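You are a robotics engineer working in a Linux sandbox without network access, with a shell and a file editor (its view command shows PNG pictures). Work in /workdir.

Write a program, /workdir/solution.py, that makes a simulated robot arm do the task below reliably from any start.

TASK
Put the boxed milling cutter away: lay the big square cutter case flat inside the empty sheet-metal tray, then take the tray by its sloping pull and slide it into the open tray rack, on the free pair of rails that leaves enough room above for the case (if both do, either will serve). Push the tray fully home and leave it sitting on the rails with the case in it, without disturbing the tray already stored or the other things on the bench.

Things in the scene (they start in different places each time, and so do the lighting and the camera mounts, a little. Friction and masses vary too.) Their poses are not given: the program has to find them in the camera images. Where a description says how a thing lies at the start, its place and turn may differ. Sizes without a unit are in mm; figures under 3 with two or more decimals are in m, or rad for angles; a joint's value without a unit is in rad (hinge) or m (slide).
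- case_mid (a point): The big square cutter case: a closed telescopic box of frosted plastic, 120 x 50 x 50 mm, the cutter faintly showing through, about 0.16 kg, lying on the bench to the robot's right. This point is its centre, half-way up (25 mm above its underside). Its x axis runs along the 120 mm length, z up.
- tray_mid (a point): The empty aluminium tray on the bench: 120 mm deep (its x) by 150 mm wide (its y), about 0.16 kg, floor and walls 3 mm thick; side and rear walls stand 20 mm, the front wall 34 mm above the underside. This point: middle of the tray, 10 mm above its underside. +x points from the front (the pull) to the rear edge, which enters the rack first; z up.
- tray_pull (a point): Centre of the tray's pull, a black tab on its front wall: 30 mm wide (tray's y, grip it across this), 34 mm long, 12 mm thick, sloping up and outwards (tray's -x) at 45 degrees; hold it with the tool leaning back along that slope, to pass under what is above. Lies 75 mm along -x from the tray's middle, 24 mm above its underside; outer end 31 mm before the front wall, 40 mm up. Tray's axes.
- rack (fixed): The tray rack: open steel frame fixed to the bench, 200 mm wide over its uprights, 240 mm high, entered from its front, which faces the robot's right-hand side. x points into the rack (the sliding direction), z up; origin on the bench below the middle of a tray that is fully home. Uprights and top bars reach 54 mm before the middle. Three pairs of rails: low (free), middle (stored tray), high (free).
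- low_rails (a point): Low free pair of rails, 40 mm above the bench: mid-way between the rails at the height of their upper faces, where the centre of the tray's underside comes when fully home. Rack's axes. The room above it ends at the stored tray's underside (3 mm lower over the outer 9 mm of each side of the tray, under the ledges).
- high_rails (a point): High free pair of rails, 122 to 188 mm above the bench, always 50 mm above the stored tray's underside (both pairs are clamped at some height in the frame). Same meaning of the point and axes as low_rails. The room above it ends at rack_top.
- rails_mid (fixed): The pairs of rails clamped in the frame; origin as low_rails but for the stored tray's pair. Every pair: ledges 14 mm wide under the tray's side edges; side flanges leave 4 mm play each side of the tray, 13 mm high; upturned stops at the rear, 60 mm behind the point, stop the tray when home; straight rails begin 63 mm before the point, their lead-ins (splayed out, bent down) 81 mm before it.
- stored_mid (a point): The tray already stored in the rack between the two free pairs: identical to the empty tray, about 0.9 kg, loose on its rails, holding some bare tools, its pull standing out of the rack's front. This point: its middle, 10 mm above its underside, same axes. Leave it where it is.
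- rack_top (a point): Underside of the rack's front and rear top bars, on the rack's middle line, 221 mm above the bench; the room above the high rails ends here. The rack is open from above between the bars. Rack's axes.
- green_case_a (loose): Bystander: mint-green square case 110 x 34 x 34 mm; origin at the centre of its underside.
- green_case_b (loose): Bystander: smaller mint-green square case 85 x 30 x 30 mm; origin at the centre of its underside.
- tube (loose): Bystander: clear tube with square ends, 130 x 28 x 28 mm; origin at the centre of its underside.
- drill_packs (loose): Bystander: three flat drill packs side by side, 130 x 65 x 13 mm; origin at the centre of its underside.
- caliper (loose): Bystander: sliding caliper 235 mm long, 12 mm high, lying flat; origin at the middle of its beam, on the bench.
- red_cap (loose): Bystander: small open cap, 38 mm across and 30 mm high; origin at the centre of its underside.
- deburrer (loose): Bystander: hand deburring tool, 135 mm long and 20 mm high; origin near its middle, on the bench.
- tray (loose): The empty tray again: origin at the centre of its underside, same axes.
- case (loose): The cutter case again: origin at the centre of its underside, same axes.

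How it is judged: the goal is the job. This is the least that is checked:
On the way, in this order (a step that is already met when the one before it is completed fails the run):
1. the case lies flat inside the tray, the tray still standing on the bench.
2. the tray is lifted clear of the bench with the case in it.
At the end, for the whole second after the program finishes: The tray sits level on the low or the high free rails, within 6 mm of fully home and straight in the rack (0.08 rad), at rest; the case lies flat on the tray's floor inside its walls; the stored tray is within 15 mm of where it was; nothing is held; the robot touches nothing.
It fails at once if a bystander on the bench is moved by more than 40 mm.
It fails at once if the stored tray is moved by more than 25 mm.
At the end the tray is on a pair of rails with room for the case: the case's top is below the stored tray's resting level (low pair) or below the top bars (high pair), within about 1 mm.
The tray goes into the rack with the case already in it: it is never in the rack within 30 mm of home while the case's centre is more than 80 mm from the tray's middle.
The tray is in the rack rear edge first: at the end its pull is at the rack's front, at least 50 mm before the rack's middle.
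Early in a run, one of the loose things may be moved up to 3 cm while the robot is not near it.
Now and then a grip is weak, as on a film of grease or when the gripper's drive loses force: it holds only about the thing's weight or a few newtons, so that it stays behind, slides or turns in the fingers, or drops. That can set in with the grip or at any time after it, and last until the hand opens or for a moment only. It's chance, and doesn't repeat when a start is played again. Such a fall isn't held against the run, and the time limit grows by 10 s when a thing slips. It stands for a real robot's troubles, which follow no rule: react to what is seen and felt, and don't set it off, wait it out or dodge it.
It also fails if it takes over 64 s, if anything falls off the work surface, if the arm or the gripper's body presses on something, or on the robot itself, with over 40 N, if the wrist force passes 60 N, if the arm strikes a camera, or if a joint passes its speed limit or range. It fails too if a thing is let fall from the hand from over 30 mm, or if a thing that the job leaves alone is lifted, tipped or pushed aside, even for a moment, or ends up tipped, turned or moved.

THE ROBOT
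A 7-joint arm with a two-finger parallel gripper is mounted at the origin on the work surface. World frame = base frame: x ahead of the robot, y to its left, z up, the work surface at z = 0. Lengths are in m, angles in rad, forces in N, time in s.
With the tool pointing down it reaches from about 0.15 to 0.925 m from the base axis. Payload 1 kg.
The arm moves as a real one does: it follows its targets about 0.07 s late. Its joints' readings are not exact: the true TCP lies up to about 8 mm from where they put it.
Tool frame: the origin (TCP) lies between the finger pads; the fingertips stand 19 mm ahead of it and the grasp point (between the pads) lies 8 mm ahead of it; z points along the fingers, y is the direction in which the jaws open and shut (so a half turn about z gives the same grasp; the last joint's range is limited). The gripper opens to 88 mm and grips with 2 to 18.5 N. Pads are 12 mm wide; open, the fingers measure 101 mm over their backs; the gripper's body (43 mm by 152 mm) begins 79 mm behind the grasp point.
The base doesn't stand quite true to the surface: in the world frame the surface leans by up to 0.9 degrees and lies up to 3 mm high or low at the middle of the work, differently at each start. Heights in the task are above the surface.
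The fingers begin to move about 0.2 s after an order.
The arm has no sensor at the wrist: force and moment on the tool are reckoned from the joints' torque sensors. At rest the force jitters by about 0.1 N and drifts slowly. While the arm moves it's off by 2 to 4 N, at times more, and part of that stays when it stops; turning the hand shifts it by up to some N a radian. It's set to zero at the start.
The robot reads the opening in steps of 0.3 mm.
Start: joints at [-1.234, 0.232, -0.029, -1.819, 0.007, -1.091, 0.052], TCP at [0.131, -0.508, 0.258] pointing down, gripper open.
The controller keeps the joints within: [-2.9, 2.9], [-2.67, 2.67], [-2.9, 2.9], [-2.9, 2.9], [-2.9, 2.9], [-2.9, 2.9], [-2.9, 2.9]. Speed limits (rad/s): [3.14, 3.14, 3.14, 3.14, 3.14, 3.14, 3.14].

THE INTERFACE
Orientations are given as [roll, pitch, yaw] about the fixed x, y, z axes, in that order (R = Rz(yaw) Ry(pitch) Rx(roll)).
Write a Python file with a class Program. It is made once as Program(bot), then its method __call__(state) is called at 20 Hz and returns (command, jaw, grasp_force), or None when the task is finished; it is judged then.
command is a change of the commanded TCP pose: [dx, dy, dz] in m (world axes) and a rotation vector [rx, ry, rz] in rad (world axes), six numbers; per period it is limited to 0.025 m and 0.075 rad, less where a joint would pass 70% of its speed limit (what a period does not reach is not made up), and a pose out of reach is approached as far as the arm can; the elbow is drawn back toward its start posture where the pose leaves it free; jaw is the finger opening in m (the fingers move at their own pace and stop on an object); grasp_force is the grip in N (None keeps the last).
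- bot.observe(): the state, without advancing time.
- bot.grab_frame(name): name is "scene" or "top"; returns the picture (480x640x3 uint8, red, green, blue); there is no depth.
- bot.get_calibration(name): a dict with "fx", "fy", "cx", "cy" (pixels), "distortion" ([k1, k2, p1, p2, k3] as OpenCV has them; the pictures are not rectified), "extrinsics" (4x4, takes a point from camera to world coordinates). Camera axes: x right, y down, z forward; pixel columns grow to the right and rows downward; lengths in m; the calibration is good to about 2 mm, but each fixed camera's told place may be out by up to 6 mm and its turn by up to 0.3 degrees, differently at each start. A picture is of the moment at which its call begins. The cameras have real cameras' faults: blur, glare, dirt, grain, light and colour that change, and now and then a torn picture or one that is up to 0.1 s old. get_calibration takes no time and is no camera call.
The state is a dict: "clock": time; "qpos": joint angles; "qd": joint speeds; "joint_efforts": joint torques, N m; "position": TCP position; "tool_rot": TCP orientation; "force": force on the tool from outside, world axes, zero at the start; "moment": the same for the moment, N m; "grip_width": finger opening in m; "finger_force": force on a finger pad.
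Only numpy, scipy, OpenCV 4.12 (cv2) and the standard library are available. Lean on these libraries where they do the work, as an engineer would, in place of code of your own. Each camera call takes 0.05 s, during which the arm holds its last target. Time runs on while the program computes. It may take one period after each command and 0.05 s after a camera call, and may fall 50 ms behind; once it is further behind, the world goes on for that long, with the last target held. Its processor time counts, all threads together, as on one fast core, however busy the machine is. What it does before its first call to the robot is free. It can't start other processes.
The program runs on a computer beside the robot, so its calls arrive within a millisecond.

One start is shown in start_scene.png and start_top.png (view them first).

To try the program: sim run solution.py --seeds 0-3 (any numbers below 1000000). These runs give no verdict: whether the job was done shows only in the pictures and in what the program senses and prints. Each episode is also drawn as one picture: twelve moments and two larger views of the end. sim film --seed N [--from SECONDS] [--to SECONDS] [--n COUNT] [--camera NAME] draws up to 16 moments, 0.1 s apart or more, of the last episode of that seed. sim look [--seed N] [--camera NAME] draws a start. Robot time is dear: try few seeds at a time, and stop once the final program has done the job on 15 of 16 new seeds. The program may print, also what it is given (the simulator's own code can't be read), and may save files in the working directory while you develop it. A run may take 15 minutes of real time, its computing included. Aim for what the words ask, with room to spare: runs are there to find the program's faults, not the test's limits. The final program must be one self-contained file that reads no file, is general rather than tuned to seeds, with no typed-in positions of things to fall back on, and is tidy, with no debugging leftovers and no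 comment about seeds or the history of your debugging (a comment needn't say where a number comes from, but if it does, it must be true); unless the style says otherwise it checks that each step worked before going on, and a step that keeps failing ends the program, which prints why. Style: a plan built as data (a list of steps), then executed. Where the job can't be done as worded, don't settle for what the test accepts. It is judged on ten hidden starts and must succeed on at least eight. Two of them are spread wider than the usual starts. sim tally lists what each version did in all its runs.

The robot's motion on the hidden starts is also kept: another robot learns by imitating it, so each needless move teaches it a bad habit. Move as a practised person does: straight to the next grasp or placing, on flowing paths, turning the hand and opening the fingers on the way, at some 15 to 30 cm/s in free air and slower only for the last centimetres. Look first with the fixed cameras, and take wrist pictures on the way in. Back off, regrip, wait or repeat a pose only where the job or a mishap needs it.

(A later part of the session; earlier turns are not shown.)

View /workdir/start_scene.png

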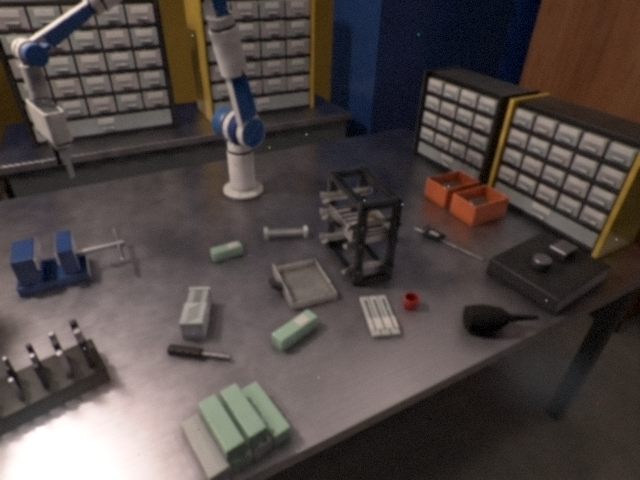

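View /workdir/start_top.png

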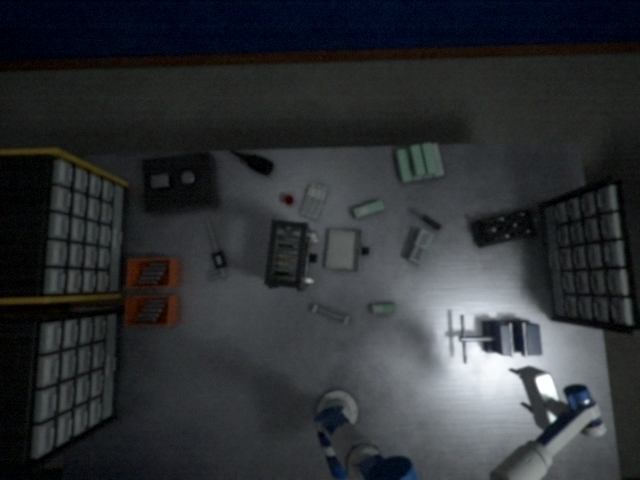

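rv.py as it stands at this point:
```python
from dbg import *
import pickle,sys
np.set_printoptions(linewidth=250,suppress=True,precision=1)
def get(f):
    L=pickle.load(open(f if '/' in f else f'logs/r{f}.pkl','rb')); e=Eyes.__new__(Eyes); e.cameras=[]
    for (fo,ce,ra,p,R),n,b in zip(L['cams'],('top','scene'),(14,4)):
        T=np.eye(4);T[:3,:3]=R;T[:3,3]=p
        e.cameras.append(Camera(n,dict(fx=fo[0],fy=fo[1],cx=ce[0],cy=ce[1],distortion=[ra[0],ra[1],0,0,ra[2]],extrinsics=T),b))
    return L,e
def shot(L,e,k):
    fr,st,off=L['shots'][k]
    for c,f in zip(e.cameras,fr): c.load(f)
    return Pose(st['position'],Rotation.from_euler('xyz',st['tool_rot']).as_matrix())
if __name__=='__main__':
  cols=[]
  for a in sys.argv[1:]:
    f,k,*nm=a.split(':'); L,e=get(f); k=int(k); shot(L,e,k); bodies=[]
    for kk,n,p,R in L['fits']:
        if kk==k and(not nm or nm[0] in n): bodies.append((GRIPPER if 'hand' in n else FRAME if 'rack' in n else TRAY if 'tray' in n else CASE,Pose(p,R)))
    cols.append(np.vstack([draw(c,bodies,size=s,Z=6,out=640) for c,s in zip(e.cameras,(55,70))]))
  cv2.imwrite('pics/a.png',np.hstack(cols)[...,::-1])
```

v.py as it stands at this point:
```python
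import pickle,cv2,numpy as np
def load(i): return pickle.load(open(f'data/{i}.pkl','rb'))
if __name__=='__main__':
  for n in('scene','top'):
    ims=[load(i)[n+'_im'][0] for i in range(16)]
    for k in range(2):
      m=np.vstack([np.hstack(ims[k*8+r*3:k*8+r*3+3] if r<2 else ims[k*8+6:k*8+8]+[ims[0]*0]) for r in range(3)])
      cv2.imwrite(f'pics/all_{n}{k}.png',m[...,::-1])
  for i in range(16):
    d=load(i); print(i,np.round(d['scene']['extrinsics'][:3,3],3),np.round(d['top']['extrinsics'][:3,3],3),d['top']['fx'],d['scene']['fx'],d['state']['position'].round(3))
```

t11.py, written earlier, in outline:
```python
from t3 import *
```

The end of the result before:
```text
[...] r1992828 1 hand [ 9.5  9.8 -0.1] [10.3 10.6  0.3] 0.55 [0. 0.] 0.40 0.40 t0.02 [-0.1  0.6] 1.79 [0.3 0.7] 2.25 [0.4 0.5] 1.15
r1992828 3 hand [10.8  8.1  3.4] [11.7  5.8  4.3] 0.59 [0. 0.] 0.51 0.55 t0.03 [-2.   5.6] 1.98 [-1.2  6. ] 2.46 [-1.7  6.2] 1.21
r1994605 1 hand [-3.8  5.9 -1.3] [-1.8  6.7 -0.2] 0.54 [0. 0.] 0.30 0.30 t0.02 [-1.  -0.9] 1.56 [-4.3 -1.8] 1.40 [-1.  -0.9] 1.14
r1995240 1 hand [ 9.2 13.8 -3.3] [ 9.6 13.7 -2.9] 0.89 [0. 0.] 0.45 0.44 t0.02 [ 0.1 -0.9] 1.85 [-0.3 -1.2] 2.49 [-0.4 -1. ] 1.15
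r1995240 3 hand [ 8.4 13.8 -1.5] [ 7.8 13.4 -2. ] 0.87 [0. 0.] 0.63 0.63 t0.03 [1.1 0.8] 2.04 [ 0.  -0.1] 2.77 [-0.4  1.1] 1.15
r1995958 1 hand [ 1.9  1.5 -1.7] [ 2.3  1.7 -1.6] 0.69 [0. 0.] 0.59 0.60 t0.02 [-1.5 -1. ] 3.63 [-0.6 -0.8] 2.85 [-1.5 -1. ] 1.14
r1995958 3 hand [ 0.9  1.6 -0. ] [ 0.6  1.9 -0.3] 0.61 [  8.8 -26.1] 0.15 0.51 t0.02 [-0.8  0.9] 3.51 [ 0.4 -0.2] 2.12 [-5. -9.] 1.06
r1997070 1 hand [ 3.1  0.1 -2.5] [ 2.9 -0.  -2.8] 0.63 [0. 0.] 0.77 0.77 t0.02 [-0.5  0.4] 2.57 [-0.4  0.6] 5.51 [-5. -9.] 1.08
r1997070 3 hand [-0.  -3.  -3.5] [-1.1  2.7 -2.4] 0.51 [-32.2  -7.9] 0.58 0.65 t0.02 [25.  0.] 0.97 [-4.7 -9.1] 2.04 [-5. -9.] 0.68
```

```bash
cd /workdir; export OMP_NUM_THREADS=1 OPENBLAS_NUM_THREADS=1
cat > t23.py <<'E'
from rv import *
from v import load
import t11
cols=[]
for f in('1992828','1997070'):
    L,e=get(f); F=L['fits'];k=3; H=shot(L,e,k); q=L['shots'][k][1]['qpos']; G=lambda nm:[Pose(p,R) for kk,n,p,R in F if kk<=k and n==nm][-1]
    h=G('find_hand'); cols.append(np.vstack([draw(c,[(TRAY,G('find_tray')),(CASE,G('fit_held_case')),(GRIPPER,h)],arm_bodies(h,q),size=s,Z=6,out=640) for c,s in zip(e.cameras,(40,65))]))
    print(G('find_tray').inv()(G('fit_held_case').p)*1e3)
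cs=t11.sharpcams(29); d=load(29); c=Camera('top',d['top'],1); c.focal=c.focal*2; c.centre=c.centre*2+.5; c.load(cs[0].colour)
cols.append(np.vstack([draw(c,rack_bodies((x,y,0,1.32,.094)),size=80,Z=4,out=640,m=np.array([450,450])) for x,y in((.5964,.3403),(.611,.335))]))
cv2.imwrite('pics/a.png',np.hstack(cols)[...,::-1])
E
python3 t23.py; sim film --seed 102 --from 4.6 --to 7.0 --n 2 --camera scene; python3 -c "
import cv2,numpy as np
a=cv2.imread('pics/part_5_102.png'); cv2.imwrite('pics/b.png',cv2.resize(np.hstack([a[190:310,170:320],a[190:310,770:920]]),None,fx=6,fy=6,interpolation=cv2.INTER_CUBIC))"
```

View /workdir/pics/a.png

View /workdir/pics/b.png

```text
[-27.3  -6.5  54.1]
[-19.6   2.6  49.5]
picture: /workdir/pics/part_5_102.png
```

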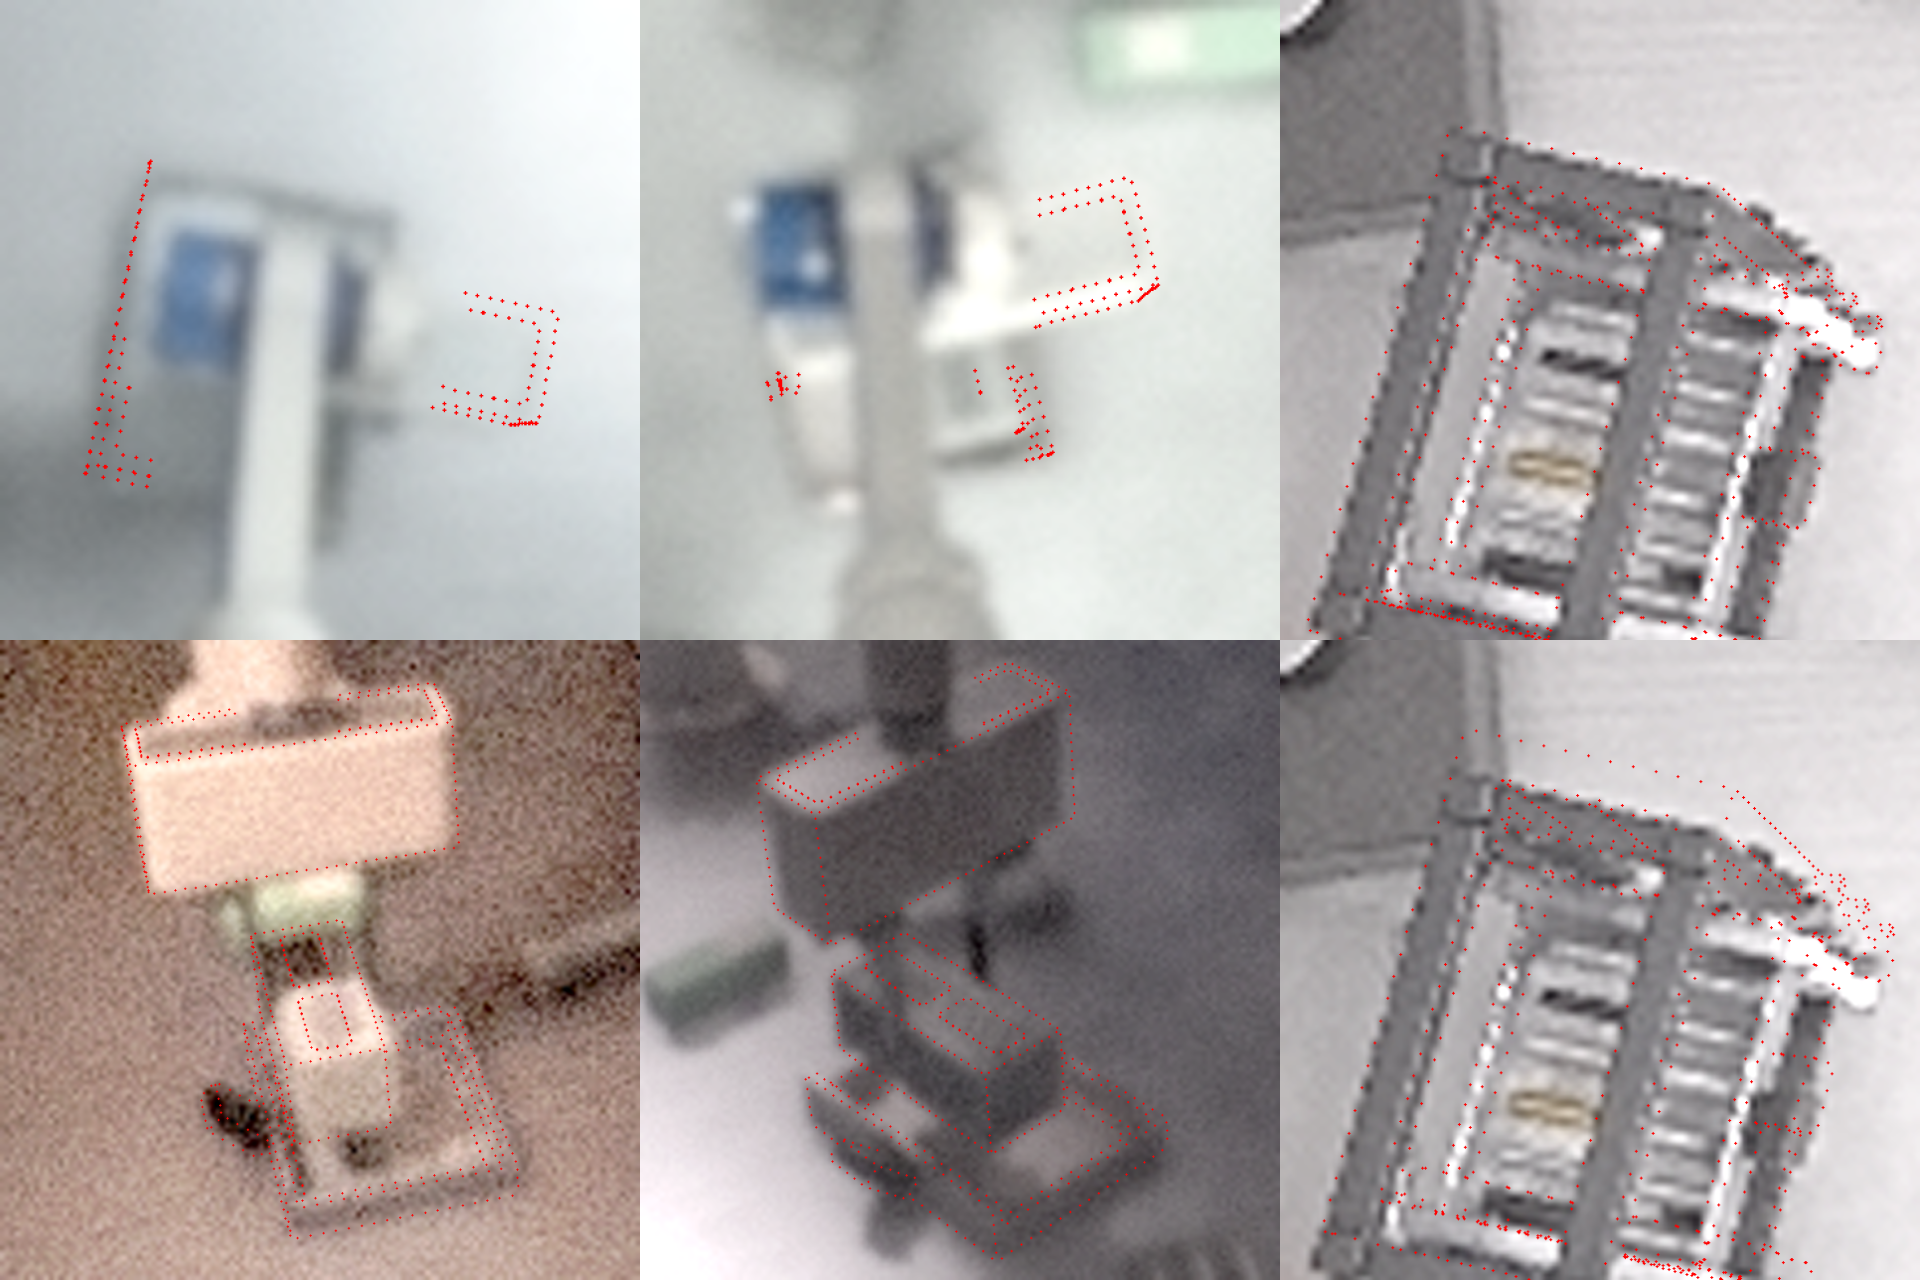

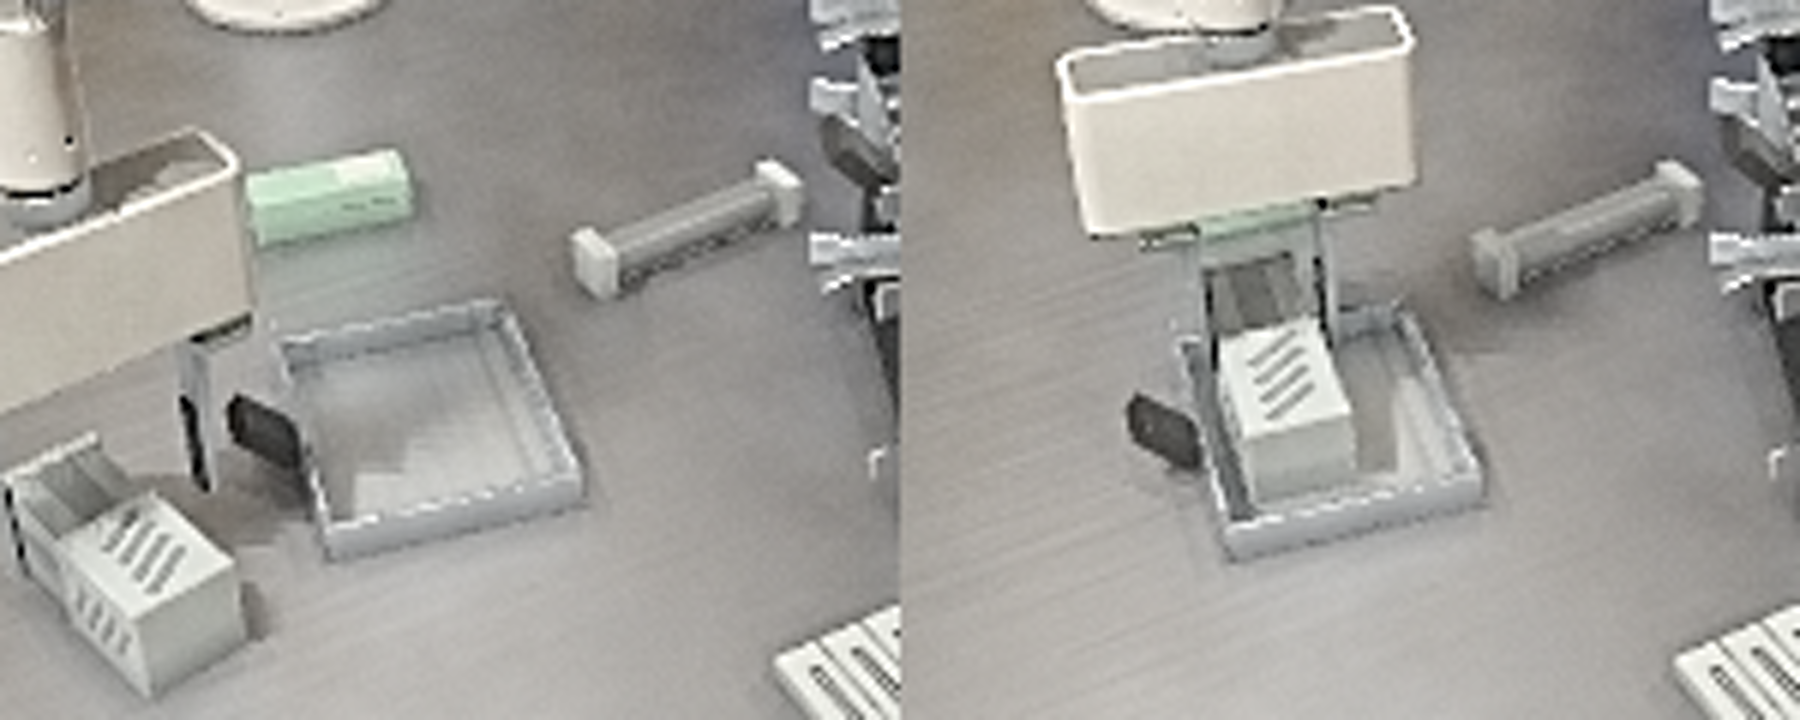

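```bash
cd /workdir; a=$(sim film --seed 106 --from 20.35 --to 22.5 --n 2 --camera scene|awk '{print $2}'); b=$(sim film --seed 106 --from 20.35 --to 22.5 --n 2 --camera top|awk '{print $2}'); python3 -c "
import cv2,numpy as np
R=[]
for f,(x,y) in (('$a',(315,130)),('$b',(190,200))):
  a=cv2.imread(f); p,q=a[y:y+100,x:x+100],a[y:y+100,600+x:700+x]; R.append(np.hstack([p,q,cv2.absdiff(p,q)*3]))
cv2.imwrite('pics/a.png',cv2.resize(np.vstack(R),None,fx=6,fy=6,interpolation=cv2.INTER_CUBIC))"
```

View /workdir/pics/a.png

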